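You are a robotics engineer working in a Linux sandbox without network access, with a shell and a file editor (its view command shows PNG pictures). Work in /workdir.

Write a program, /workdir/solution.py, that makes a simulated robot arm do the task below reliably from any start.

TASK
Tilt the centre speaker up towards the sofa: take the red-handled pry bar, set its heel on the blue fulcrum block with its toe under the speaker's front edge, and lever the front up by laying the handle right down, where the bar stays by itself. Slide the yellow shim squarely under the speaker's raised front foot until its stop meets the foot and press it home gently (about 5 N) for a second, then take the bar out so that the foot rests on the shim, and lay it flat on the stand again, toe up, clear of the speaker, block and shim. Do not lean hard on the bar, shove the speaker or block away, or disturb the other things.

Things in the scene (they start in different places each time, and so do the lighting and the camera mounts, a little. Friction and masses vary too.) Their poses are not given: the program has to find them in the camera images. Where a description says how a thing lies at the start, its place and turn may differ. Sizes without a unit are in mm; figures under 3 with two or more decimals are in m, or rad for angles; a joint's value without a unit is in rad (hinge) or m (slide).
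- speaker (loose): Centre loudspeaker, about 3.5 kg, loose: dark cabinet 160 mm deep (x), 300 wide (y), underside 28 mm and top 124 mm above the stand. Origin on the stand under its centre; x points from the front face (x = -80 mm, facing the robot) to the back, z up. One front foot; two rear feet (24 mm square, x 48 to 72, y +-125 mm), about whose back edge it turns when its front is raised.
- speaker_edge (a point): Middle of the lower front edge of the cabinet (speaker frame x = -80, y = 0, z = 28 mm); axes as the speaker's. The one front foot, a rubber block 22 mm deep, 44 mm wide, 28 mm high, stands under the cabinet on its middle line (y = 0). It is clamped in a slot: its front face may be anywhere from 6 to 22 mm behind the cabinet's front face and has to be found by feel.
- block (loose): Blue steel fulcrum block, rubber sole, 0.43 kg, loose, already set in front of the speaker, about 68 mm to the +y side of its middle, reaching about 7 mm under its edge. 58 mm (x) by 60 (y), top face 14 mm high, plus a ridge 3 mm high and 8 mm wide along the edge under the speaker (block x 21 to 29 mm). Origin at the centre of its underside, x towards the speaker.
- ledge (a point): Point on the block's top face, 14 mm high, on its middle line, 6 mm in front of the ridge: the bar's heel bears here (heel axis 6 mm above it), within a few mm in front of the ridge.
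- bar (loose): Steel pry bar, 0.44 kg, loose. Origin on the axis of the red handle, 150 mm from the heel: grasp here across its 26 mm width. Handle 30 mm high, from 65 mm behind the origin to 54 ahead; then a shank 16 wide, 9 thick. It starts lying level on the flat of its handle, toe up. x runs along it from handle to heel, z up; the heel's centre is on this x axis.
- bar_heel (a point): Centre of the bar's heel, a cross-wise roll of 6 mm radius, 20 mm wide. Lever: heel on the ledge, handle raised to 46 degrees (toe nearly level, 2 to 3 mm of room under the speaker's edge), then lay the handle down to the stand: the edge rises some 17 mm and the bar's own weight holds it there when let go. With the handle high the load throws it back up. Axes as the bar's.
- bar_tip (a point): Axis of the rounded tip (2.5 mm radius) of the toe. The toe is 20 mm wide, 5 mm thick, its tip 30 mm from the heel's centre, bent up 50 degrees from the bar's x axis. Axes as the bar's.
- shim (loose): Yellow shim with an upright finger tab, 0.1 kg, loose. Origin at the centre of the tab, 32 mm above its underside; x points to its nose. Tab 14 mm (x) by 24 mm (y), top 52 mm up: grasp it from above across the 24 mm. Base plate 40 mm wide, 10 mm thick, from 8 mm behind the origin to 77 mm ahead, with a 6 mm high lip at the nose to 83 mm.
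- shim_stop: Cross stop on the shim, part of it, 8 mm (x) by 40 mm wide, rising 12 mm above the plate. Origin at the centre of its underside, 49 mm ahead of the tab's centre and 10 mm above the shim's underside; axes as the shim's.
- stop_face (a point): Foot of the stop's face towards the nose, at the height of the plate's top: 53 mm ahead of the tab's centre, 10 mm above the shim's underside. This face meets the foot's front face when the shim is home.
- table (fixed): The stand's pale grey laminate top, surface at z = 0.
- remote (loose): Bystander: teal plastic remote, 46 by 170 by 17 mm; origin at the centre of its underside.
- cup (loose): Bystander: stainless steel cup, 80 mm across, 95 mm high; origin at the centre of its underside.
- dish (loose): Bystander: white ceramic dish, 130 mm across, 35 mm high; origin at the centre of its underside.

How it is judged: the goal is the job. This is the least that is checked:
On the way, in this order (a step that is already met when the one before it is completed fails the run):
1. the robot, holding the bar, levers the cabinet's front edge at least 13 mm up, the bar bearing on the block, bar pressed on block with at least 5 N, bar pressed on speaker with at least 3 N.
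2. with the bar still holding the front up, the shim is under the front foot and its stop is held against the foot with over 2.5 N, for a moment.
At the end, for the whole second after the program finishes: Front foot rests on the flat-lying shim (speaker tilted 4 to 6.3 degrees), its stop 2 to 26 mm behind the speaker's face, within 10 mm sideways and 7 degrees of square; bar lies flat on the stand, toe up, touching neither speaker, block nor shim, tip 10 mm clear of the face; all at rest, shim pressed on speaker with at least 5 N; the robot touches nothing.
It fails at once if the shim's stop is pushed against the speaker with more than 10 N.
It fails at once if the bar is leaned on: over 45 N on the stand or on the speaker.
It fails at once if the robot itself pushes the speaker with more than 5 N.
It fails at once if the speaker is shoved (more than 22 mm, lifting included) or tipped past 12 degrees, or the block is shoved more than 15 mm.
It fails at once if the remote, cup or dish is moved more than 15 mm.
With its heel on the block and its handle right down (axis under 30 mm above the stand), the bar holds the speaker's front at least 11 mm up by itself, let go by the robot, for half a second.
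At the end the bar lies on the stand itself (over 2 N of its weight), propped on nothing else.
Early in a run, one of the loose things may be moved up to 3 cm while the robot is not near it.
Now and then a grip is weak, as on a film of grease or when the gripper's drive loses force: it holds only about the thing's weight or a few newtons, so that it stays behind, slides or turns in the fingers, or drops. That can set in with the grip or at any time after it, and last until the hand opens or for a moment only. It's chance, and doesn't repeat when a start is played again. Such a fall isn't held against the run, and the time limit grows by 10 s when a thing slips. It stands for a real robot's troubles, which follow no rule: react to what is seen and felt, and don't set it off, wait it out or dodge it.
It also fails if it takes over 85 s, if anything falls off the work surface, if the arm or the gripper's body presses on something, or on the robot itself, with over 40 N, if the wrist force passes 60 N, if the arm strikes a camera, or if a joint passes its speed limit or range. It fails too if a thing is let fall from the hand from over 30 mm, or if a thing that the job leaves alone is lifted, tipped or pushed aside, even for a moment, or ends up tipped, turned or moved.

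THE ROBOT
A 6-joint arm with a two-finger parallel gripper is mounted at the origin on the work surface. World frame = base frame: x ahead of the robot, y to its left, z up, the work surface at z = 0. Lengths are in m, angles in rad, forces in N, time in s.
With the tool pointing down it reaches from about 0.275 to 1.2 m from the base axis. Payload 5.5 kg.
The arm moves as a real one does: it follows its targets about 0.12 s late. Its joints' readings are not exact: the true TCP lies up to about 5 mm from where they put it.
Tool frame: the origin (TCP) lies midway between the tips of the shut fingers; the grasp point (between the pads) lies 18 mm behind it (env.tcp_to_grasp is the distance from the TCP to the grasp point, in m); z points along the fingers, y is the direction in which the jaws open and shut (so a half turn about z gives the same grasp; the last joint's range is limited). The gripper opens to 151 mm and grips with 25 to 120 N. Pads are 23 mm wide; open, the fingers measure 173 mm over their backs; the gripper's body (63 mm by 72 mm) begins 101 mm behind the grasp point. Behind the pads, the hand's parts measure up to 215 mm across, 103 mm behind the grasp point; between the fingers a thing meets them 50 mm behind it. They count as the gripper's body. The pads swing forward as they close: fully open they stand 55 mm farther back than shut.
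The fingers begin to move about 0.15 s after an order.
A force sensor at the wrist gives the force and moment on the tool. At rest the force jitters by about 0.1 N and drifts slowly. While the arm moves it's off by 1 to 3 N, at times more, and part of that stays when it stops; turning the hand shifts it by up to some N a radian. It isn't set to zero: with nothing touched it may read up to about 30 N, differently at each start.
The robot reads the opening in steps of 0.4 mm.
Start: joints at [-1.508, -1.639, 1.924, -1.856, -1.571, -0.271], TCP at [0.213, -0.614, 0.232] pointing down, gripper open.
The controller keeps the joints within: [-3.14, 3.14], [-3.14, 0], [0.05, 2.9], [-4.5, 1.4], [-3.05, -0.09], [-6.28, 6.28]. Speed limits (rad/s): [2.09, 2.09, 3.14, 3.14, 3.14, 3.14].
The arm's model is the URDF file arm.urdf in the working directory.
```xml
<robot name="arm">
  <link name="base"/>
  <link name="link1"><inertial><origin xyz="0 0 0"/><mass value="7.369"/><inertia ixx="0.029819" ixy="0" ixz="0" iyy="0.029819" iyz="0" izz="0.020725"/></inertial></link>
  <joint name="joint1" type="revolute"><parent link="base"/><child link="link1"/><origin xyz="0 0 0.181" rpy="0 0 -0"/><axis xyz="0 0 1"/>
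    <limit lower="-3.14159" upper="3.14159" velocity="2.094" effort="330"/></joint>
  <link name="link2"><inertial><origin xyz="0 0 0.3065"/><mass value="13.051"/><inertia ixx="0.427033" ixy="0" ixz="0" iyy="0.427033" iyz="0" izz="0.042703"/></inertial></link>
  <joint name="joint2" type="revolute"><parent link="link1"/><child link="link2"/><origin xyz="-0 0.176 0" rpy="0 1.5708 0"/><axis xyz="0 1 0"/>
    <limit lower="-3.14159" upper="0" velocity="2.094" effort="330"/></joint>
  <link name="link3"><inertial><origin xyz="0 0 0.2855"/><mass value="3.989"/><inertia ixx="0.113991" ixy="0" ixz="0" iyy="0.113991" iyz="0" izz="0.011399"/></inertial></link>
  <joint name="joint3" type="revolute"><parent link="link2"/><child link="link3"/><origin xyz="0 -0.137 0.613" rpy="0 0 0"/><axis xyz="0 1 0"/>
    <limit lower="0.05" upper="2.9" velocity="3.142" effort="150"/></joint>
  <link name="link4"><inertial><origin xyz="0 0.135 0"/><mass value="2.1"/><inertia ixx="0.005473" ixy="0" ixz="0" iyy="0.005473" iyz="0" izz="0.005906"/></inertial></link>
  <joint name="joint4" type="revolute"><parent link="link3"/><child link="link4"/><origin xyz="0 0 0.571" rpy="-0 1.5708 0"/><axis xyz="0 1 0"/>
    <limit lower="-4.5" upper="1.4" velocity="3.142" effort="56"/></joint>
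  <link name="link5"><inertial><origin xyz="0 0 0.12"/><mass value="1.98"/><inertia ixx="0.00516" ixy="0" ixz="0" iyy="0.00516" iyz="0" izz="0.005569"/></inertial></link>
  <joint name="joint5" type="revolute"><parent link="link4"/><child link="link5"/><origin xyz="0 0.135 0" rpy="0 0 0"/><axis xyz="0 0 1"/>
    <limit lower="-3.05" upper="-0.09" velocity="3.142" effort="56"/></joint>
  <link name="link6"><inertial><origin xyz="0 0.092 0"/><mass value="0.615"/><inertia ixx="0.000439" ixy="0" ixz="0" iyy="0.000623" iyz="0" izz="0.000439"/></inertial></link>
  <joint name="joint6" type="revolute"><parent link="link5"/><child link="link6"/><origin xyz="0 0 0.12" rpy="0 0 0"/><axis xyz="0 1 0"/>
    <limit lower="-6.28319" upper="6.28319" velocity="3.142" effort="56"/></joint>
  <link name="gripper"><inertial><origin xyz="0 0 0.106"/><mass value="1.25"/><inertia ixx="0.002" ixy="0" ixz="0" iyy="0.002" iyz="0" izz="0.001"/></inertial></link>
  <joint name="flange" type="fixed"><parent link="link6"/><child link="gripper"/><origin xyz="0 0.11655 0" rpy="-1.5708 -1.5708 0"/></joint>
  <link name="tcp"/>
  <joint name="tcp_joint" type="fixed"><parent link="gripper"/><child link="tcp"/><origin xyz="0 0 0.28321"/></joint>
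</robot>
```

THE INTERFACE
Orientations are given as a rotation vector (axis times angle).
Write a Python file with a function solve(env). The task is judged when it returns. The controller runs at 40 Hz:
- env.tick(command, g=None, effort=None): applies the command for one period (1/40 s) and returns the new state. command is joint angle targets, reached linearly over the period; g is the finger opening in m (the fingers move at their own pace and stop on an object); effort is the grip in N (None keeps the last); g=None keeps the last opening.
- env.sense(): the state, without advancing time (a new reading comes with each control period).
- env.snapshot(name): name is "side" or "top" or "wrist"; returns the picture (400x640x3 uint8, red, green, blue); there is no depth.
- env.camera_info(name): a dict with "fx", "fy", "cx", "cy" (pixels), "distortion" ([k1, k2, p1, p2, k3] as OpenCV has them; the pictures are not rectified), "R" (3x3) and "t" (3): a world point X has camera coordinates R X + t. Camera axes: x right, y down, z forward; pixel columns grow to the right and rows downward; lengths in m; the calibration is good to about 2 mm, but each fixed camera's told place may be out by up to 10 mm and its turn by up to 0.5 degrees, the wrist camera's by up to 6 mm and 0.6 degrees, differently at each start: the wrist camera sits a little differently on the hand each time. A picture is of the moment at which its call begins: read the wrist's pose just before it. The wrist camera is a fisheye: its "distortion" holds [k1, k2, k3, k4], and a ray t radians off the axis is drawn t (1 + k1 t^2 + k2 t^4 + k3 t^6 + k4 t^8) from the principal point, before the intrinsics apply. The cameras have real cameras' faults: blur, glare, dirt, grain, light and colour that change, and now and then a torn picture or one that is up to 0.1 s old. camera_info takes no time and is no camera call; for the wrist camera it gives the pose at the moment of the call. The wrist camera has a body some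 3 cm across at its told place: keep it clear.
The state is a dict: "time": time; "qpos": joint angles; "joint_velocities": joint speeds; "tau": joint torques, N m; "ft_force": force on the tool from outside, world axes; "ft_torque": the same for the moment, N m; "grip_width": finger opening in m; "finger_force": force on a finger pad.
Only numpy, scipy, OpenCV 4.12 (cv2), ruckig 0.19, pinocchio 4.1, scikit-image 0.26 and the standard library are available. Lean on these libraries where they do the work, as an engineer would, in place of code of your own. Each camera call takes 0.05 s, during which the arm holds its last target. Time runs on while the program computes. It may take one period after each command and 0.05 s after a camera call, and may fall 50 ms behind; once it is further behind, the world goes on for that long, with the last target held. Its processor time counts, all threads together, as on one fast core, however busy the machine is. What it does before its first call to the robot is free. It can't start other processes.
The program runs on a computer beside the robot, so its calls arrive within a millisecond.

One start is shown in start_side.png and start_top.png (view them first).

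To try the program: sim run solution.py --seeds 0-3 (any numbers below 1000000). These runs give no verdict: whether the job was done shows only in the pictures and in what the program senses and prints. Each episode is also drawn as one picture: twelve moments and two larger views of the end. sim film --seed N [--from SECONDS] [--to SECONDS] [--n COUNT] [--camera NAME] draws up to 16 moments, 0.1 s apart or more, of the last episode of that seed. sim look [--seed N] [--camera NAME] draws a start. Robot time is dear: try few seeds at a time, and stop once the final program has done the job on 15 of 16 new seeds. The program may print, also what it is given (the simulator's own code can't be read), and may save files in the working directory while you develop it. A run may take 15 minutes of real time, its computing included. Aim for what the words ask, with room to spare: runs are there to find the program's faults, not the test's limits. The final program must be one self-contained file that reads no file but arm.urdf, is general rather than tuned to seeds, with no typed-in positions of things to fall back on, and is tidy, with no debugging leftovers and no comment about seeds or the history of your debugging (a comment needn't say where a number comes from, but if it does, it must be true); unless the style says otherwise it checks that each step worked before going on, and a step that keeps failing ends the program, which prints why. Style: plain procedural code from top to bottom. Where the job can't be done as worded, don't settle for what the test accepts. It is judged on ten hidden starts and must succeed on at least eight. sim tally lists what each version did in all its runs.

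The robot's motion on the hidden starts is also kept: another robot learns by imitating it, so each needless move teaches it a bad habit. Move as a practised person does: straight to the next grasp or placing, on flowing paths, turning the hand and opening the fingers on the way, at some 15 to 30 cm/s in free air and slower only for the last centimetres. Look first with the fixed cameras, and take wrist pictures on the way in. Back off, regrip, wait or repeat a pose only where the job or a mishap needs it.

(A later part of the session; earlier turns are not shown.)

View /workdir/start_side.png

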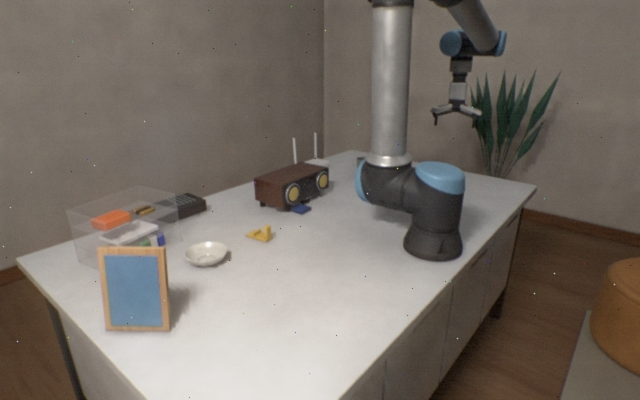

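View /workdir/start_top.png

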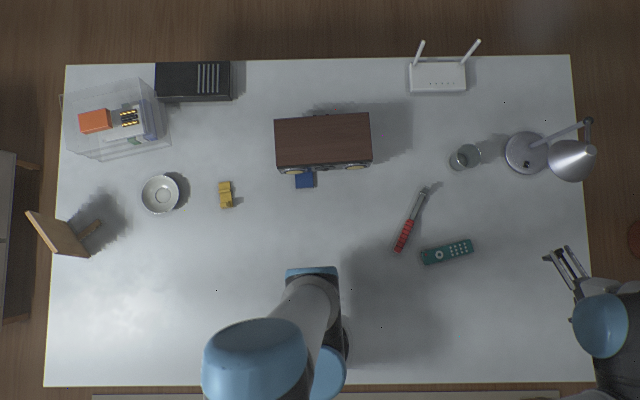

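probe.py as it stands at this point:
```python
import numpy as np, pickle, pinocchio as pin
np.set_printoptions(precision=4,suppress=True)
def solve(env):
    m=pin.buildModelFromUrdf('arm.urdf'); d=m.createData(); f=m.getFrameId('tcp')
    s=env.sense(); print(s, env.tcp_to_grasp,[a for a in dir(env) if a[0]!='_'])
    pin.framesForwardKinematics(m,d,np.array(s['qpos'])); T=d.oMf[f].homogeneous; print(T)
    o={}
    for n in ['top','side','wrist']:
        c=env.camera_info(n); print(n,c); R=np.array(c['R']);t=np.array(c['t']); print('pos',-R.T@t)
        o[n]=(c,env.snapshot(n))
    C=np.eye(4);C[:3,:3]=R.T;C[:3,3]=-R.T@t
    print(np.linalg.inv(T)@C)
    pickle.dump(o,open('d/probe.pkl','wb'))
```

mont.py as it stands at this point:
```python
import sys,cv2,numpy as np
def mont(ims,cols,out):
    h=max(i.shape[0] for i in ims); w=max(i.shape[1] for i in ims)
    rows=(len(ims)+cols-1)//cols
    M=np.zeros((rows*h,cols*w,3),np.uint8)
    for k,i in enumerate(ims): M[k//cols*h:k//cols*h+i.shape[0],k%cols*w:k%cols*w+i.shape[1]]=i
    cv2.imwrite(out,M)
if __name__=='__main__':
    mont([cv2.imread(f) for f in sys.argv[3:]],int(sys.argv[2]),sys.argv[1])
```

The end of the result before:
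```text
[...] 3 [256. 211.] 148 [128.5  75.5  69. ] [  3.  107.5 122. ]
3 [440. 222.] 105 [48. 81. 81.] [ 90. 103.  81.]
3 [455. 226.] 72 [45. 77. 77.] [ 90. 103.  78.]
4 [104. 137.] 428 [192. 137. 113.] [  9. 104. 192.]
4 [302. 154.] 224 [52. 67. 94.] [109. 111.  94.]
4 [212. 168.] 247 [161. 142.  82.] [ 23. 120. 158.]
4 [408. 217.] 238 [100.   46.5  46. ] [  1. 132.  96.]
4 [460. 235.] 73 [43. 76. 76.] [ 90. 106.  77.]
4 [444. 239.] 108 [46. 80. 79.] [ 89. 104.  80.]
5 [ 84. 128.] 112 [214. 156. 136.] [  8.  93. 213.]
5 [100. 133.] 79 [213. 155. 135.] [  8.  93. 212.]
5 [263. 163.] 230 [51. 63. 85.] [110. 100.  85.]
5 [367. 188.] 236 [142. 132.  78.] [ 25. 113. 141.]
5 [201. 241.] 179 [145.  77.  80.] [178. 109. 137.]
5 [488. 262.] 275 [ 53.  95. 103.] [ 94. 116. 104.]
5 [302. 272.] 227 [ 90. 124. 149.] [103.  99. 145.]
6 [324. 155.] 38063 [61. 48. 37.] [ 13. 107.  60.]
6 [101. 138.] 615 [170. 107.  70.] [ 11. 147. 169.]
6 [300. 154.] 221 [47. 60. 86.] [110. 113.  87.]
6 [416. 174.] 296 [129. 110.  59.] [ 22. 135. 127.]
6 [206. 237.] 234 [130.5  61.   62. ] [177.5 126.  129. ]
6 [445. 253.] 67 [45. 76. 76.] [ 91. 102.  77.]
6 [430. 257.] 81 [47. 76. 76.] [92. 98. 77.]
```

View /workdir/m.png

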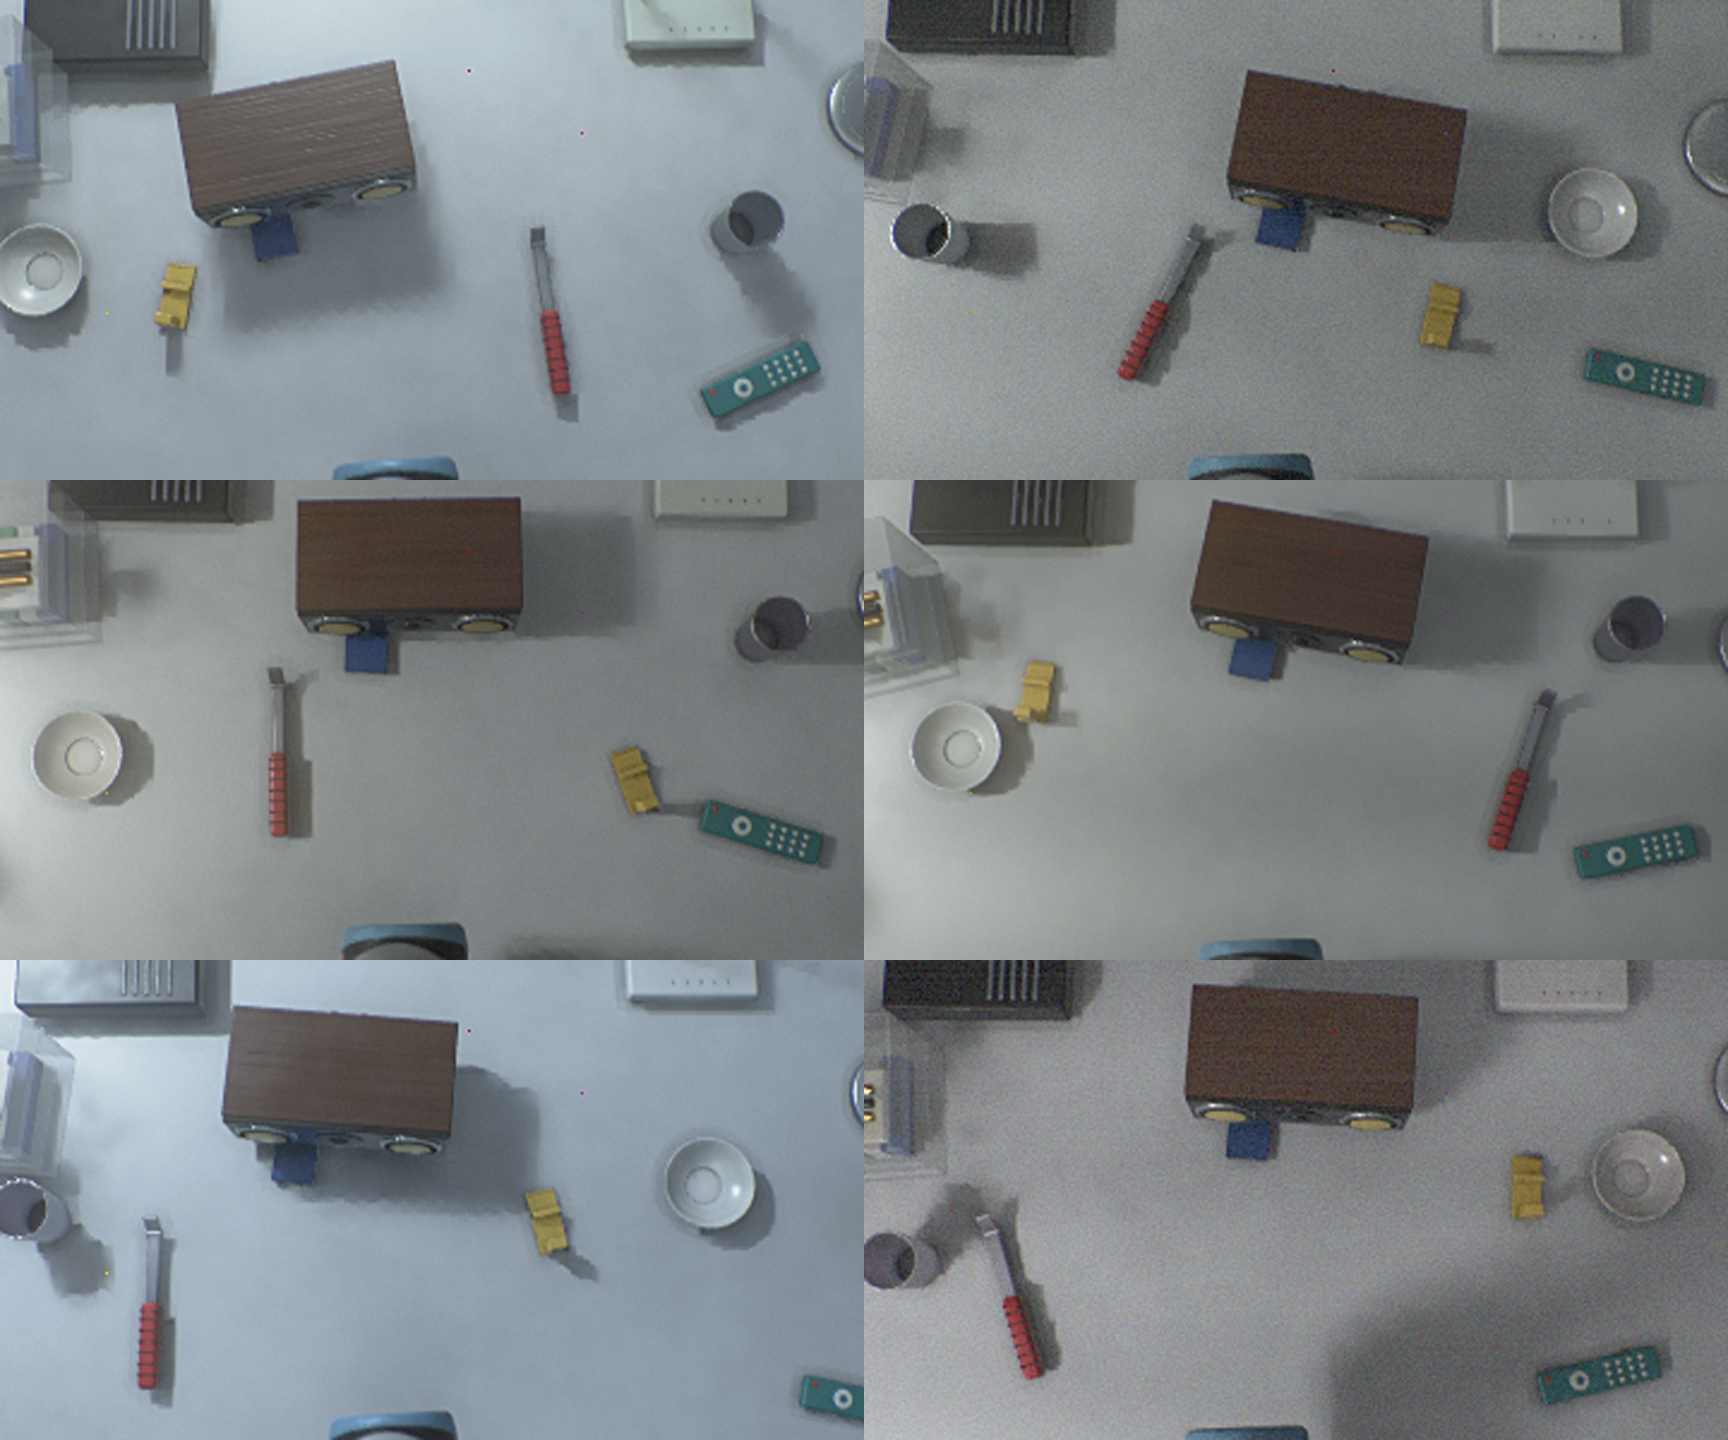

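```bash
cd /workdir; cat > base.py <<'E'
import numpy as np, cv2, pinocchio as pin, pickle
from scipy.spatial.transform import Rotation
cv2.setNumThreads(1)
np.set_printoptions(precision=4,suppress=True,linewidth=150)
M=pin.buildModelFromUrdf('arm.urdf'); D=M.createData(); F=M.getFrameId('tcp')
def fk(q):
    pin.framesForwardKinematics(M,D,np.asarray(q)); return D.oMf[F].homogeneous.copy()
def ik(T,q):
    q=q.copy(); G=pin.SE3(T)
    for _ in range(20):
        pin.framesForwardKinematics(M,D,q); e=pin.log6(D.oMf[F].actInv(G)).vector
        if np.abs(e).max()<1e-6: break
        q+=np.linalg.solve(pin.computeFrameJacobian(M,D,q,F),e)
    return q
def rot(yaw,pitch): return Rotation.from_euler('ZY',[yaw,pitch]).as_matrix()
DOWN=np.diag([1.,-1,-1])
def tool(p):
    T=np.eye(4);T[:3,:3]=rot(p[3],p[4])@DOWN;T[:3,3]=p[:3];return T
def unproj(c,uv,z):
    K=np.array([[c['fx'],0,c['cx']],[0,c['fy'],c['cy']],[0,0,1]]);uv=np.asarray(uv,float).reshape(-1,1,2)
    d=np.asarray(c['distortion'])
    n=(cv2.fisheye.undistortPoints if len(d)==4 else cv2.undistortPoints)(uv,K,d).reshape(-1,2)
    r=np.c_[n,np.ones(len(n))]@c['R'];o=-c['R'].T@c['t']
    return o+r*((z-o[2])/r[:,2:])
def blobs(c,mask,z,close=3):
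    mask=cv2.morphologyEx(mask.astype(np.uint8),cv2.MORPH_CLOSE,np.ones((close,close)))
    out=[]
    for k in cv2.findContours(mask,cv2.RETR_EXTERNAL,cv2.CHAIN_APPROX_NONE)[0]:
        if cv2.contourArea(k)<40: continue
        (x,y),(a,b),an=cv2.minAreaRect((unproj(c,k,z)[:,:2]*1000).astype(np.float32))
        if a<b: a,b,an=b,a,an+90
        out.append((x/1e3,y/1e3,a,b,(np.radians(an)+np.pi/2)%np.pi-np.pi/2))
    return out
def top(c,im):
    f=cv2.GaussianBlur(cv2.medianBlur(im,3),(0,0),.8).astype(np.float32)
    f=f/np.median(f[100:300,100:540].reshape(-1,3),0)
    r,g,b=np.log(f+.03).transpose(2,0,1)
    def best(m,z,a,bb):
        B=[k for k in blobs(c,m,z) if .25<k[0]<.85 and abs(k[1])<.55]
        B.sort(key=lambda k:abs(np.log(k[2]/a))+abs(np.log(k[3]/bb+1e-6))); print([np.array(k) for k in B[:2]]); return B[0]
    return best((r-g>.35)&(g-b<.2),.022,119,26),best((g-b>.35)&(r-g>0)&(r-g<.35),.012,91,42),best((b-r>.3)&(b-g>.15),.014,60,52),best((r-g>.12)&(g<-.25),.124,300,160)
E
cat base.py > probe.py; cat >> probe.py <<'E'
def solve(env):
    s=env.sense(); q=np.array(s['qpos']); T=fk(q); p=np.r_[T[:3,3],np.arctan2(T[1,0],T[0,0]),0]
    log=[];pics=[]
    def snap(n,tag):
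        c=env.camera_info(n); st=env.sense(); im=env.snapshot(n); pics.append((tag,n,c,st,im)); return c,im
    def go(g,dur,w=None):
        nonlocal q,p
        g=np.array(g,float);n=int(dur*40)
        for i in range(1,n+11):
            u=min(1,i/n);u=u**3*(10-15*u+6*u*u)
            q=ik(tool(p+(g-p)*u),q); log.append((q.copy(),env.tick(q,g=w)))
        p=g
    bar,shim,blk,spk=top(*snap('top','top'))
    sy=(spk[4])%np.pi-np.pi/2
    def at(o,yaw,dx,dy,z,pitch): return [o[0]+dx*np.cos(yaw)-dy*np.sin(yaw),o[1]+dx*np.sin(yaw)+dy*np.cos(yaw),z,yaw,pitch]
    go(at(bar,bar[4],0,0,.15,-.15),3,.06);snap('wrist','bar15')
    go(at(bar,bar[4],0,0,.07,-.15),1);snap('wrist','bar7')
    go(at(bar,bar[4],0,0,.12,-.15),1)
    go(at(blk,sy,-.17,0,.10,0),2,.026);snap('wrist','blk0')
    go(at(blk,sy,-.14,0,.13,.65),1.5);snap('wrist','blk46')
    go(at(spk,sy,-.2,0,.05,-.2),1.5);snap('wrist','spk')
    go(at(spk,sy,-.2,0,.15,-.2),1)
    go(at(shim,shim[4],-.035,0,.15,-.2),2,.055);snap('wrist','shim15')
    go(at(shim,shim[4],-.035,0,.08,-.2),1);snap('wrist','shim8')
    import time
    pickle.dump((log,pics),open('d/p_%d.pkl'%(abs(hash(float(s['ft_force'][0])))%10000),'wb'))
E
sim run probe.py --seeds 1-2; ls d
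```

```text
seed 1: ran (17.95 s)
  peaks (forces smoothed over 0.04 s; joint_speed as a share of its limit): {'wrist_N': 1.02, 'joint_speed': 0.49}
  printed:
    [array([  0.3887,  -0.1877, 115.1818,  24.0148,   0.1174])]
    [array([ 0.4787,  0.343 , 84.4712, 42.2656, -0.1901])]
    [array([ 0.5617,  0.2055, 52.613 , 51.7625, -1.4095])]
    [array([  0.6756,   0.1585, 290.3581, 142.7588,  -1.3905]), array([  0.3841,  -0.1744, 111.4996,  27.6955,   0.1067])]
seed 2: ran (17.95 s)
  peaks (forces smoothed over 0.04 s; joint_speed as a share of its limit): {'wrist_N': 1.05, 'joint_speed': 0.69}
  printed:
    [array([  0.4156,   0.1741, 115.785 ,  24.0683,  -0.4289])]
    [array([ 0.4582, -0.2436, 85.5679, 38.9361, -0.2493])]
    [array([ 0.5896, -0.0149, 71.3809, 58.5705, -0.182 ])]
    [array([  0.6722,  -0.1009, 298.9145, 157.7586,   1.4127]), array([  0.4105,   0.1565, 108.9478,  27.7478,  -0.4288])]
seed 1 drawn, picture: /workdir/pics/film_3_1.png
seed 2 drawn, picture: /workdir/pics/film_3_2.png
2 run
p_5920.pkl
p_6064.pkl
probe.pkl
```

```bash
cd /workdir; cat > t2.py <<'E'
import cv2,numpy as np,pickle,glob
from mont import mont
ims=[]
for f in sorted(glob.glob('d/p_*')):
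    log,pics=pickle.load(open(f,'rb'))
    ims+=[p[4][...,::-1] for p in pics[1:]]
mont(ims,3,'m.png')
E
python3 t2.py
```

View /workdir/m.png

View /workdir/pics/film_3_2.png

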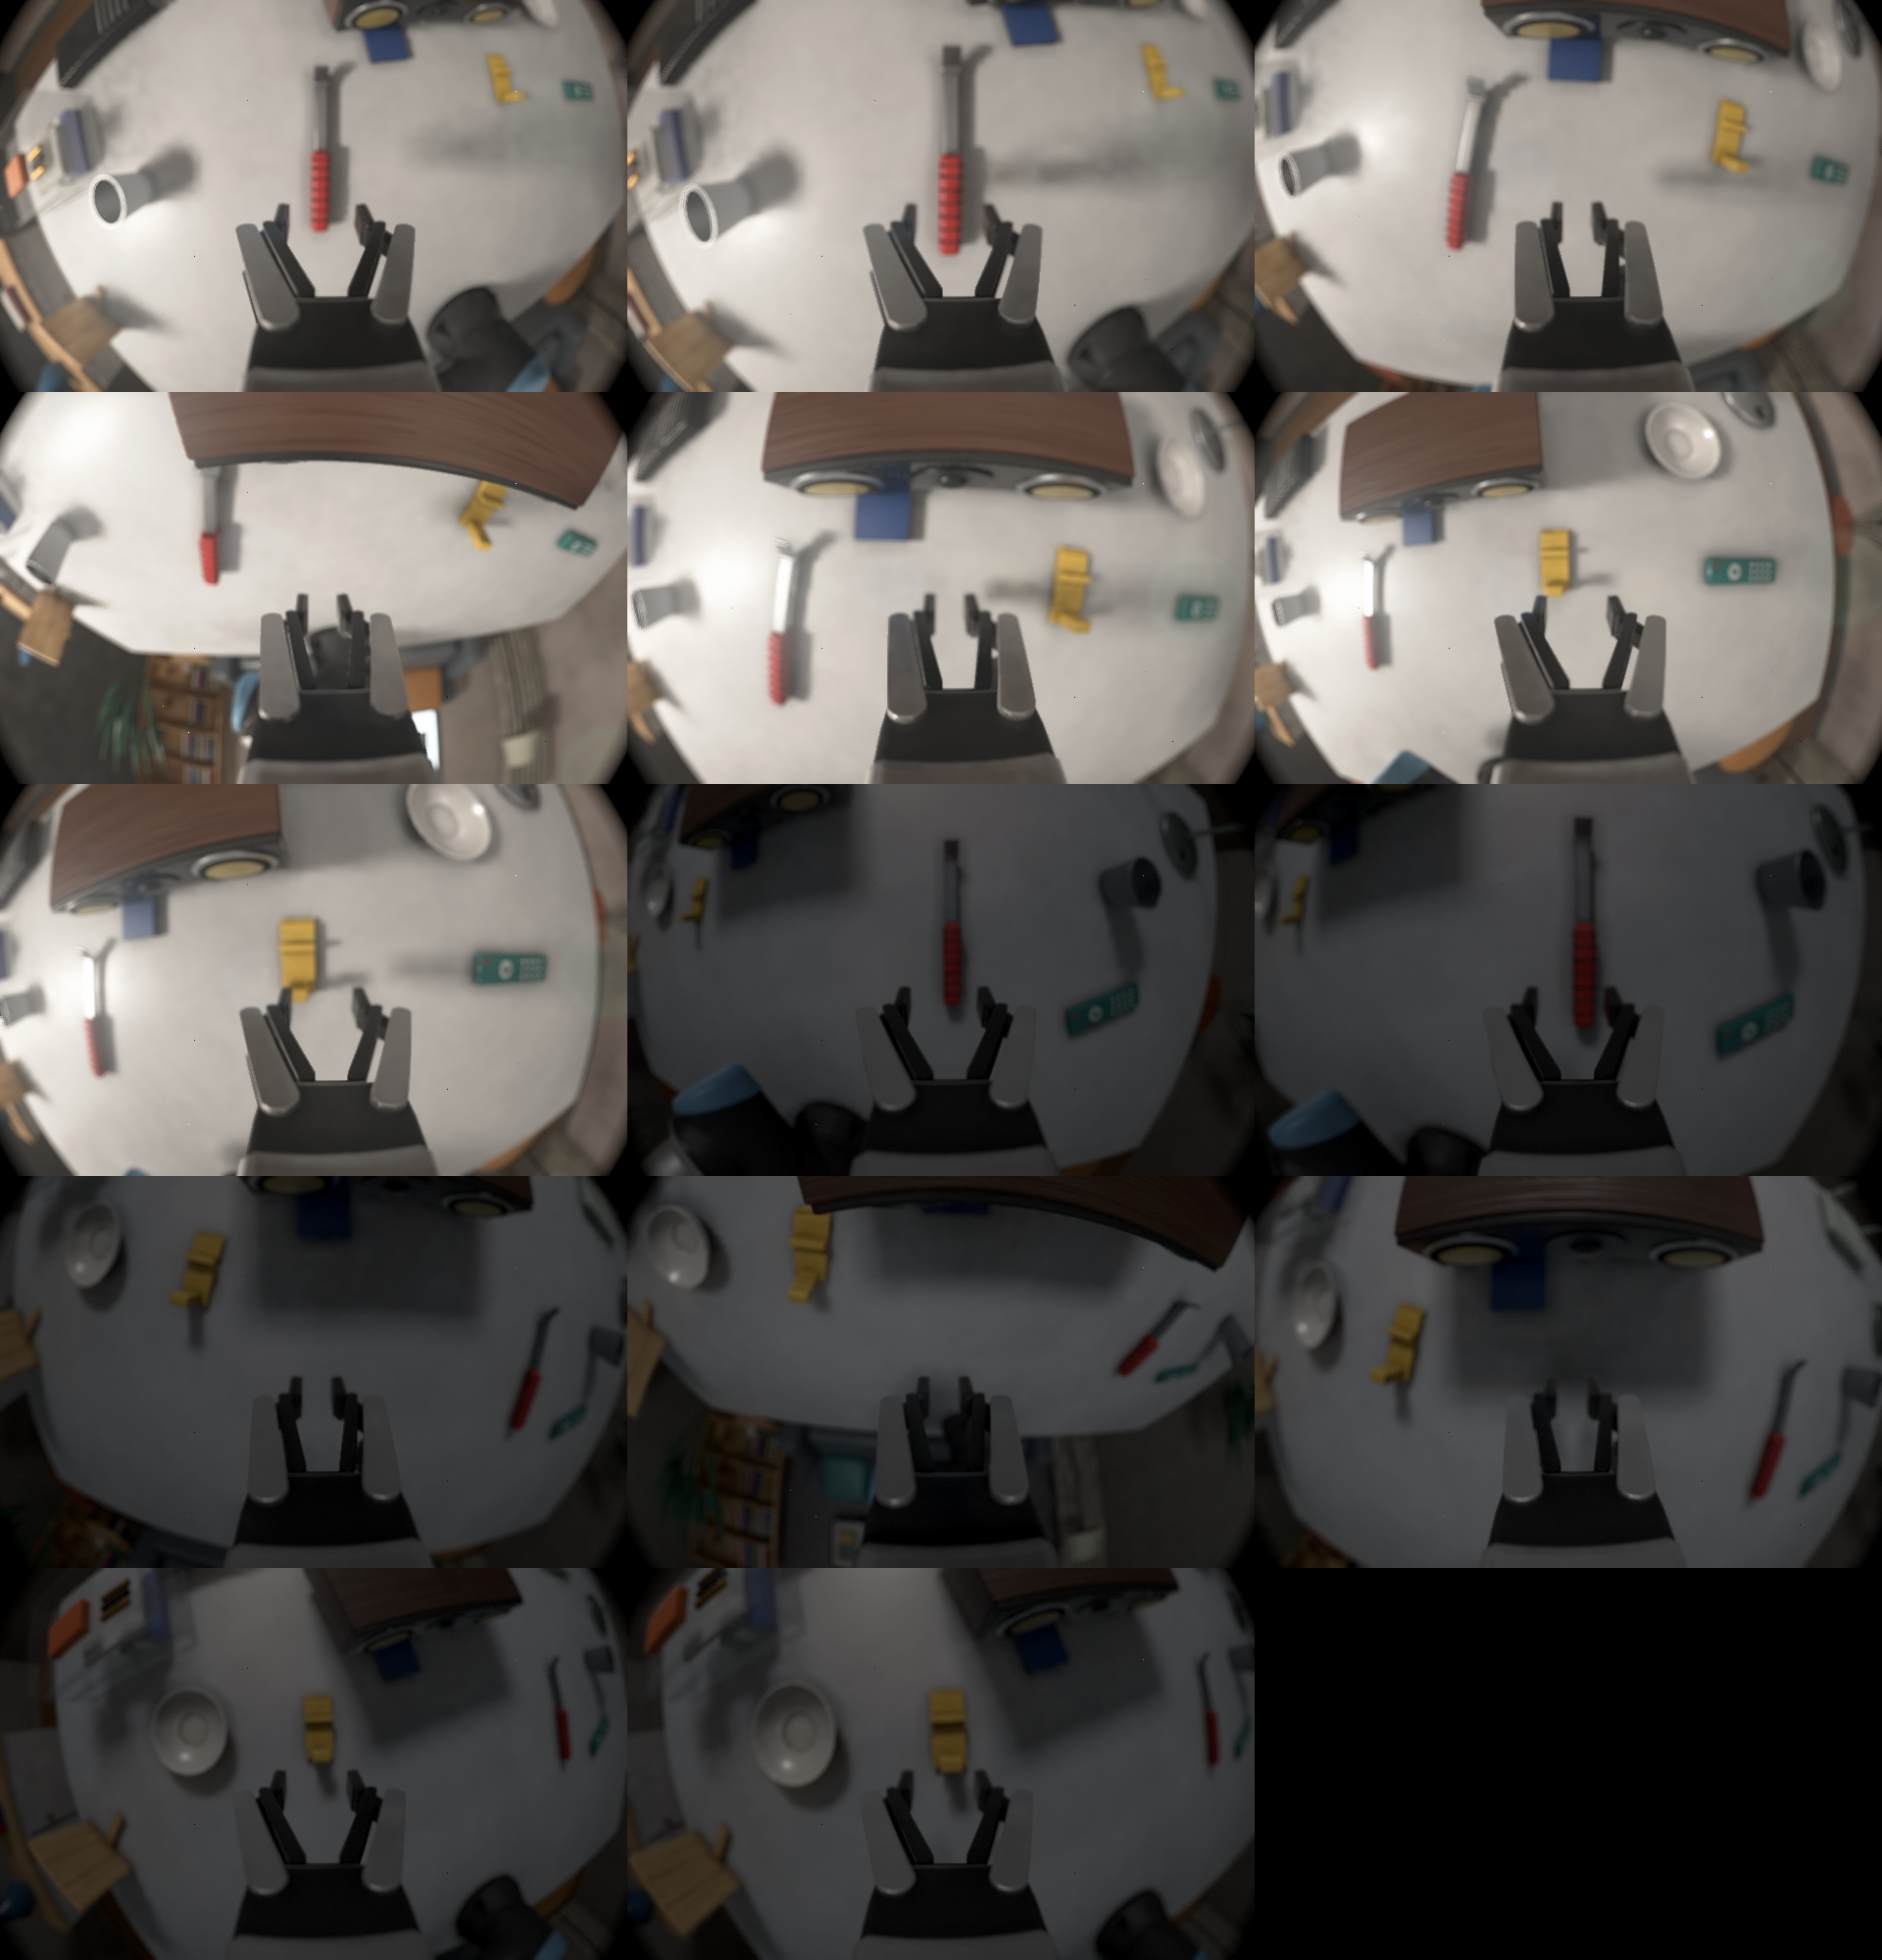

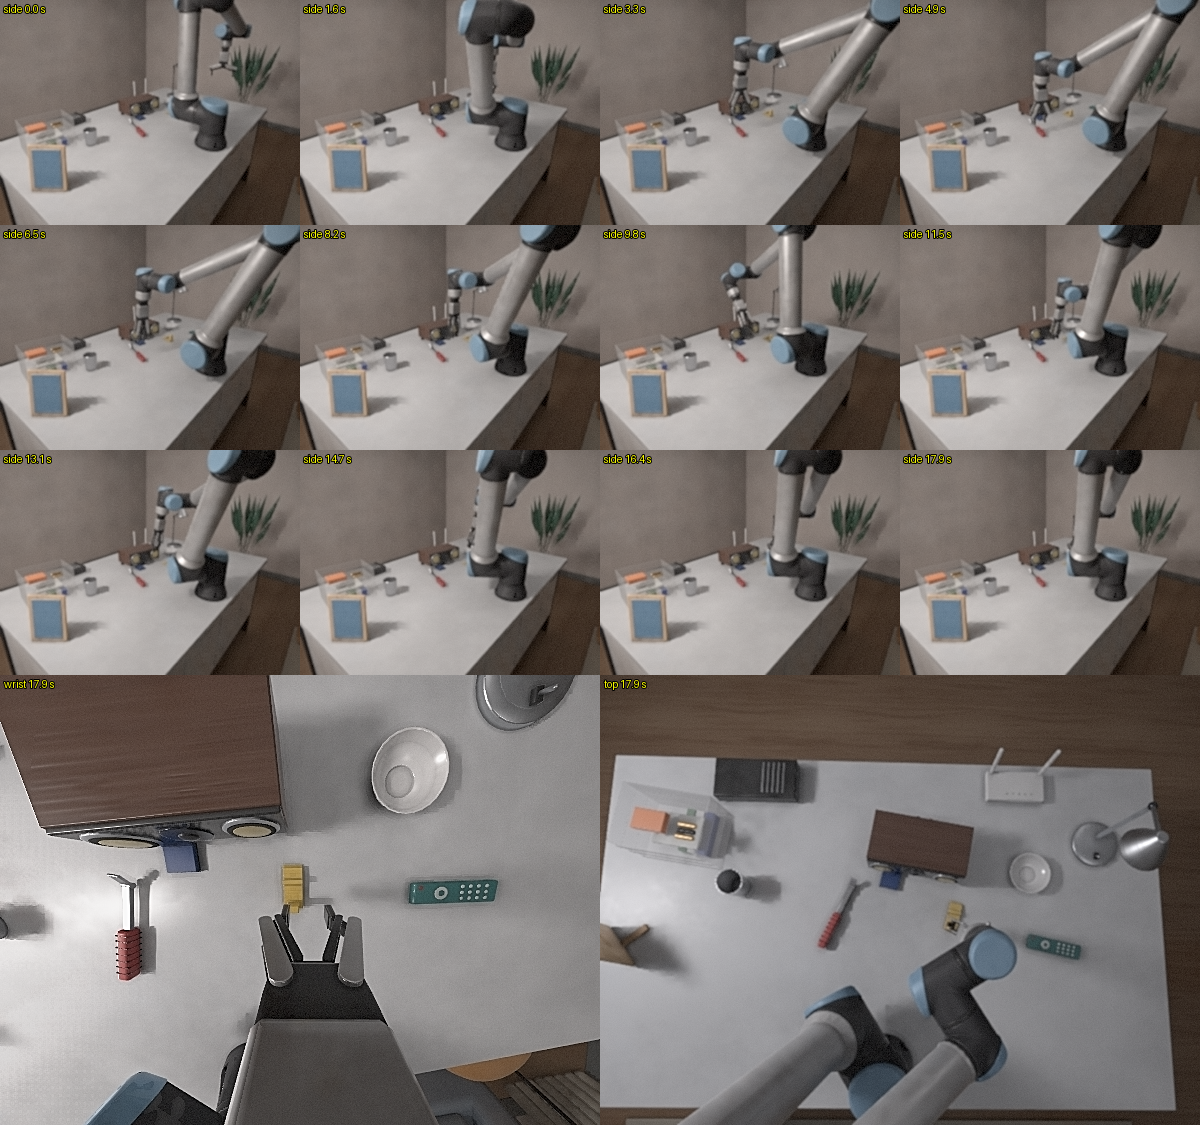

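```bash
cd /workdir; cat > t2.py <<'E'
import cv2,numpy as np,pickle,glob
from mont import mont
ims=[]
for f in sorted(glob.glob('d/p_*')):
    log,pics=pickle.load(open(f,'rb'))
    for i,(x0,y0) in [(2,(170,20)),(5,(130,0)),(7,(170,80))]:
        im=pics[i][4].astype(np.float32); im=np.clip(im*190/np.median(im[100:200,200:440].reshape(-1,3),0),0,255).astype(np.uint8)
        ims.append(cv2.resize(im[y0:y0+260,x0+40:x0+260,::-1],None,fx=3,fy=3,interpolation=cv2.INTER_CUBIC))
    Fz=np.array([s['ft_force'] for q,s in log]); Q=np.array([s['qpos']-q for q,s in log])
    print(f);print(np.round(Fz[::16]-Fz[0],1).T); print(np.round(Q[-1],5), np.round(Q[-5:].std(0),6))
mont(ims,3,'m.png')
E
python3 t2.py
```

View /workdir/m.png

```text
d/p_5920.pkl
[[ 0.   0.4  2.2 -1.6  1.   1.8 -1.1 -0.3  0.1 -0.5 -1.   0.2 -0.4 -0.4
   0.2  0.2  0.8 -0.7 -0.5 -0.4  0.1 -0.7 -0.8  1.1  0.1  0.6  1.6 -0.3
  -0.6  0.2  0.5  1.4  0.1  0.6  0.2  1.2 -0.2 -0.2 -0.4  1.4  0.2]
 [ 0.  -0.2 -1.8 -3.5  0.5  0.4  0.5  1.1 -0.1 -0.6 -0.2  0.4 -0.2  1.
  -0.2  0.8  0.5 -0.6  0.2  0.6  0.2  0.1 -0.8  0.8  0.2 -0.   1.5 -0.
   0.2  0.2  0.6 -0.5  0.3  1.2  1.3  0.7  0.3  0.6  0.6 -0.3  0. ]
 [ 0.  -0.6  1.1  1.7 -0.9 -1.9 -0.4 -0.4 -0.   1.5 -0.3  0.4 -1.5 -0.5
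   0.3  0.2 -1.2 -0.6  0.9 -0.4  0.1 -0.8 -0.2  0.4 -0.3 -0.4 -1.   1.8
   0.   0.  -0.2  1.8 -0.  -0.1  1.2 -1.   0.6  0.3  1.1  0.1 -0.2]]
[ 0.e+00 -4.e-05 -3.e-05  8.e-05  1.e-05 -2.e-05] [2.2e-05 5.2e-05 4.1e-05 1.1e-04 1.4e-05 2.1e-05]
d/p_6064.pkl
[[ 0.   0.1 -0.5  0.6 -2.1  1.8  0.4  0.2  0.3  1.1  0.   0.4 -0.  -0.2
  -0.  -0.2 -1.3 -1.6 -1.2  0.2  0.3 -0.4 -0.   1.   0.3  1.1 -0.2 -2.1
  -0.   0.2  1.2 -0.5  0.4  0.3  0.2 -0.9 -0.3  0.1 -0.2  0.3  0.2]
 [ 0.   0.3 -0.5  1.4  1.8  1.8  1.4  1.9  1.2  1.8  0.8  1.1  0.7  0.9
   1.2  0.4  0.8  2.2  1.3  1.3  0.9  1.9  0.3  1.7  1.3  0.6  0.6  1.2
   0.6  1.1  0.2  0.1  1.2  0.2  0.8  1.7  1.4  0.5  0.7 -0.1  0.6]
 [ 0.   0.6  0.1  1.4  0.7  0.  -0.5 -0.1  0.2 -0.  -0.1  0.1  0.1 -0.8
   0.3  0.1  1.2  0.8  0.3  0.8  0.4 -0.2 -0.7 -0.8 -0.4 -0.2  0.2  2.4
  -0.6  0.  -1.1  2.   0.2 -0.9  0.7  1.2  0.4  0.4  0.5  0.6  0.1]]
[-3.e-05 -1.e-05 -1.e-05  7.e-05 -0.e+00  2.e-05] [1.40e-05 3.40e-05 2.40e-05 1.27e-04 1.20e-05 2.30e-05]
```

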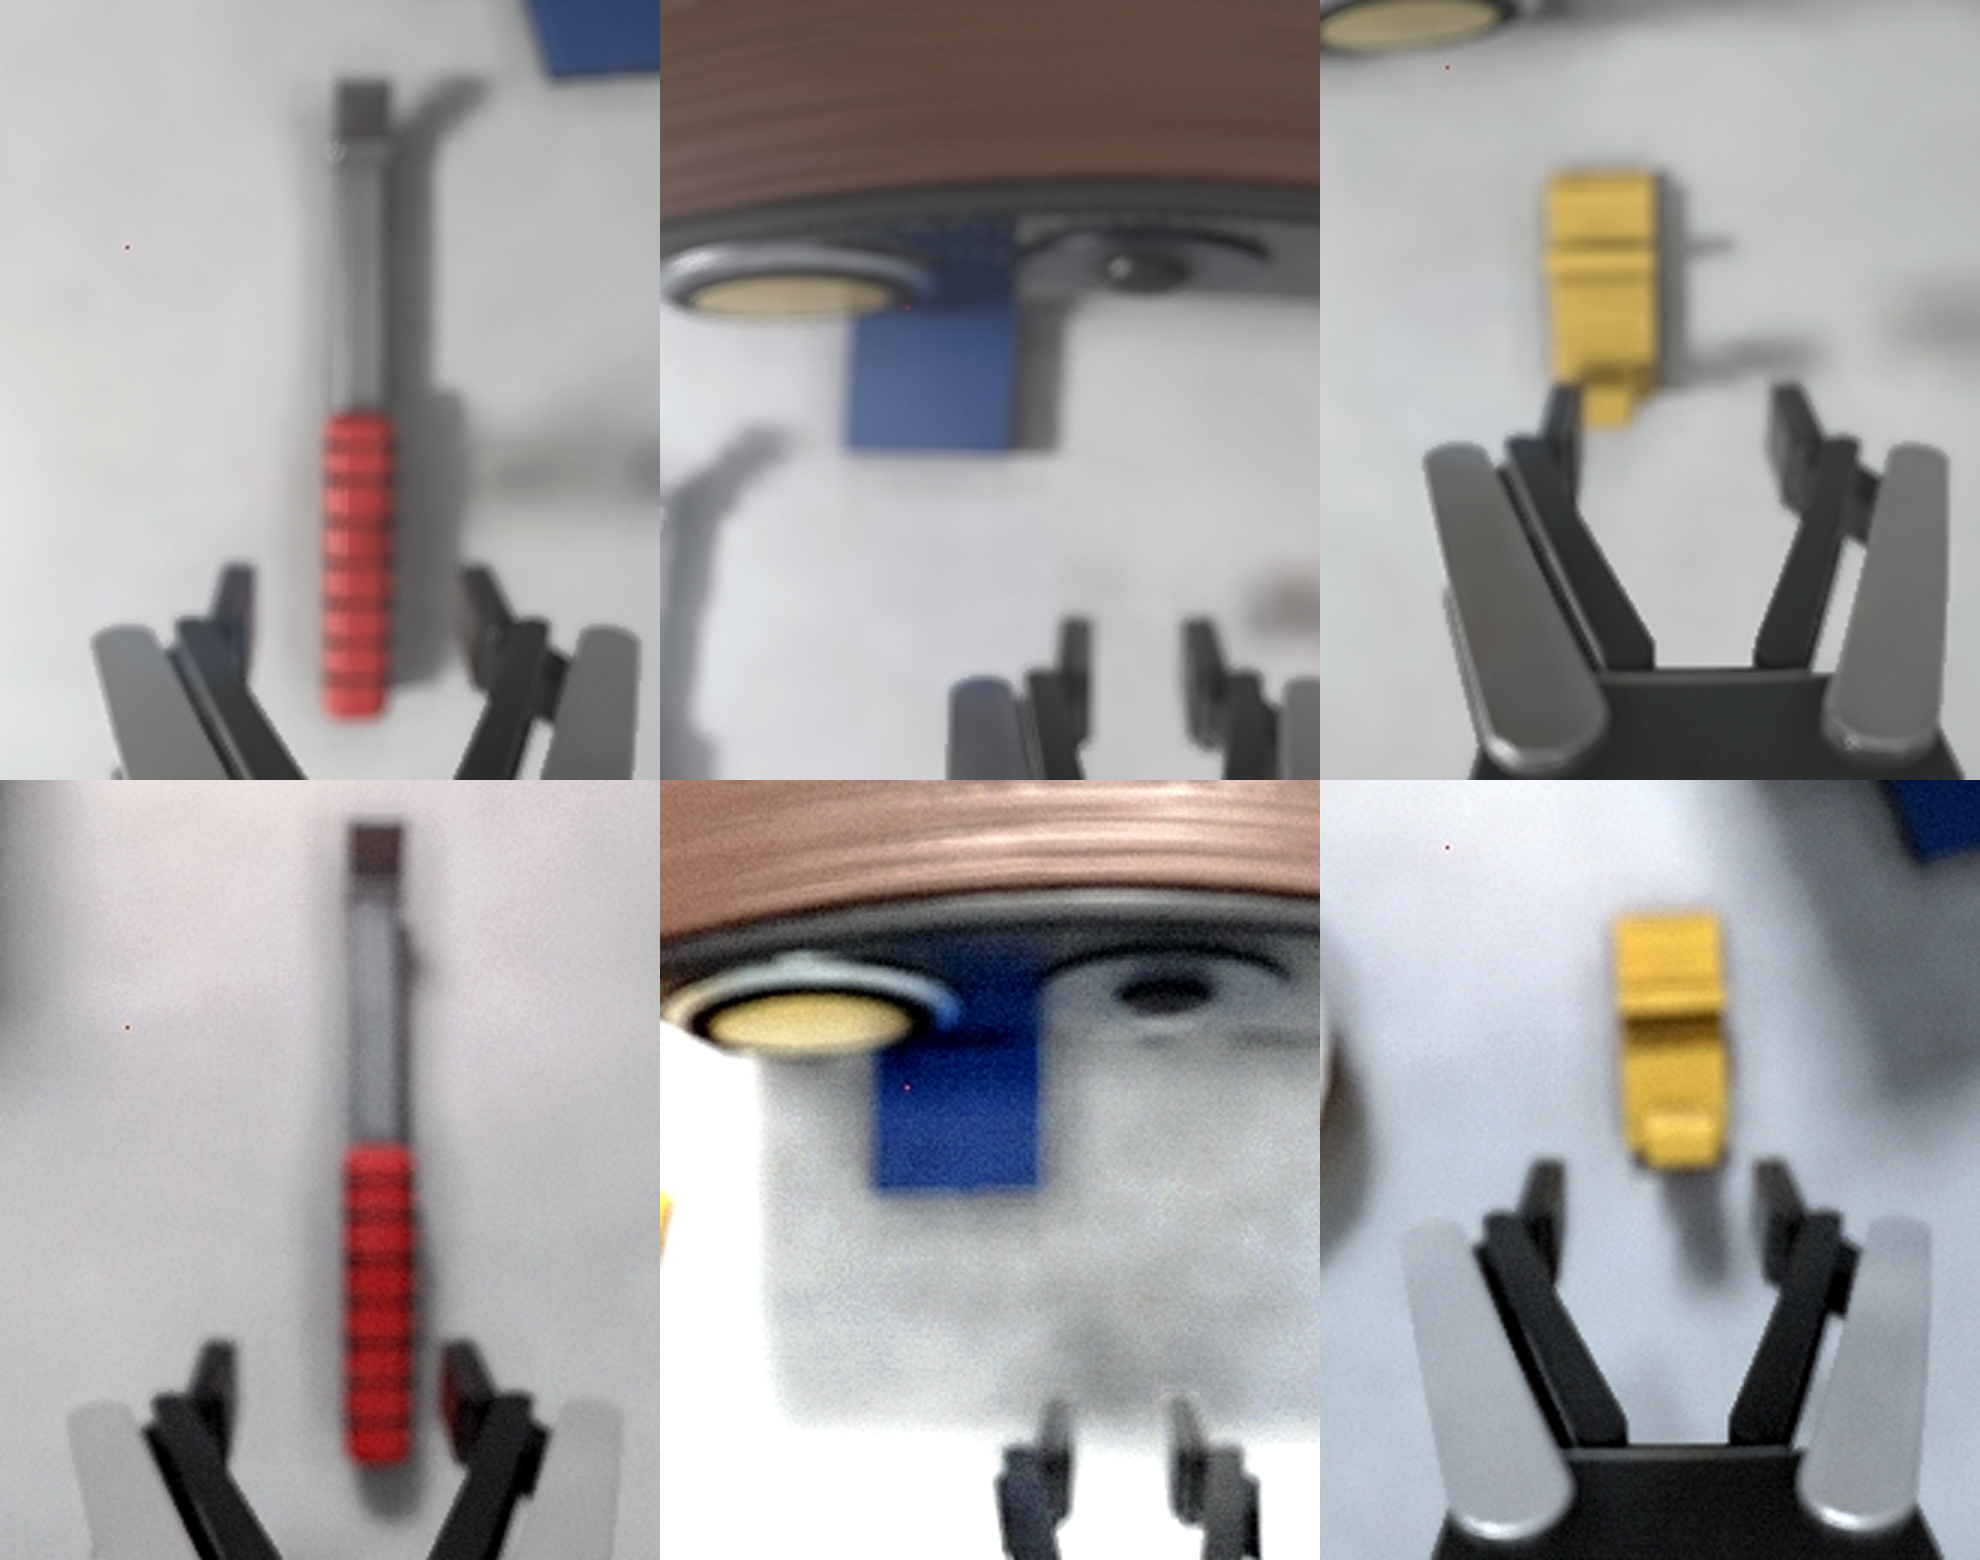

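```bash
cd /workdir; cat > plot.py <<'E'
import cv2,numpy as np
COL=[(0,0,220),(0,150,0),(220,0,0),(0,140,255),(160,0,160),(0,0,0)]
def plot(t,panels,out,W=1700,H=230,marks=()):
    ims=[]
    for name,Y in panels:
        Y=np.asarray(Y,float).reshape(len(t),-1); im=np.full((H,W,3),255,np.uint8)
        lo,hi=np.nanmin(Y),np.nanmax(Y); hi+=1e-9
        X=lambda v:(60+(np.asarray(v)-t[0])/(t[-1]-t[0])*(W-70)); Z=lambda v:H-15-(v-lo)/(hi-lo)*(H-30)
        st=10**np.floor(np.log10((hi-lo)/2)); st*=1 if (hi-lo)/st<10 else 2
        for v in np.arange(np.ceil(lo/st)*st,hi,st):
            cv2.line(im,(60,int(Z(v))),(W,int(Z(v))),(225,)*3); cv2.putText(im,'%.4g'%round(v,6),(2,int(Z(v))+4),0,.4,(0,0,0))
        ts=1 if t[-1]-t[0]<30 else 2
        for v in np.arange(np.ceil(t[0]),t[-1],ts):
            cv2.line(im,(int(X(v)),0),(int(X(v)),H),(225,)*3); cv2.putText(im,'%g'%v,(int(X(v)),H-2),0,.4,(0,0,0))
        for k in range(Y.shape[1]): cv2.polylines(im,[np.c_[X(t),Z(Y[:,k])].astype(np.int32)],False,COL[k],1,cv2.LINE_AA)
        cv2.putText(im,name,(70,14),0,.5,(0,0,0)); ims.append(im)
    cv2.imwrite(out,np.vstack(ims))
E
cat > t3.py <<'E'
from base import *; from plot import plot
log,pics=pickle.load(open('d/p_5920.pkl','rb'))
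t=np.array([s['time'] for q,s in log]); F_=np.array([s['ft_force'] for q,s in log]); Tq=np.array([s['ft_torque'] for q,s in log])
P=np.array([fk(s['qpos'])[:3,3] for q,s in log]); C=np.array([fk(q)[:3,3] for q,s in log])
V=np.gradient(P,t,axis=0)
plot(t,[('F',F_-F_[0]),('T',Tq),('V',V),('lag',C-P),('w',[[s['grip_width'],s['finger_force']] for q,s in log])],'m.png')
E
python3 t3.py
```

View /workdir/m.png

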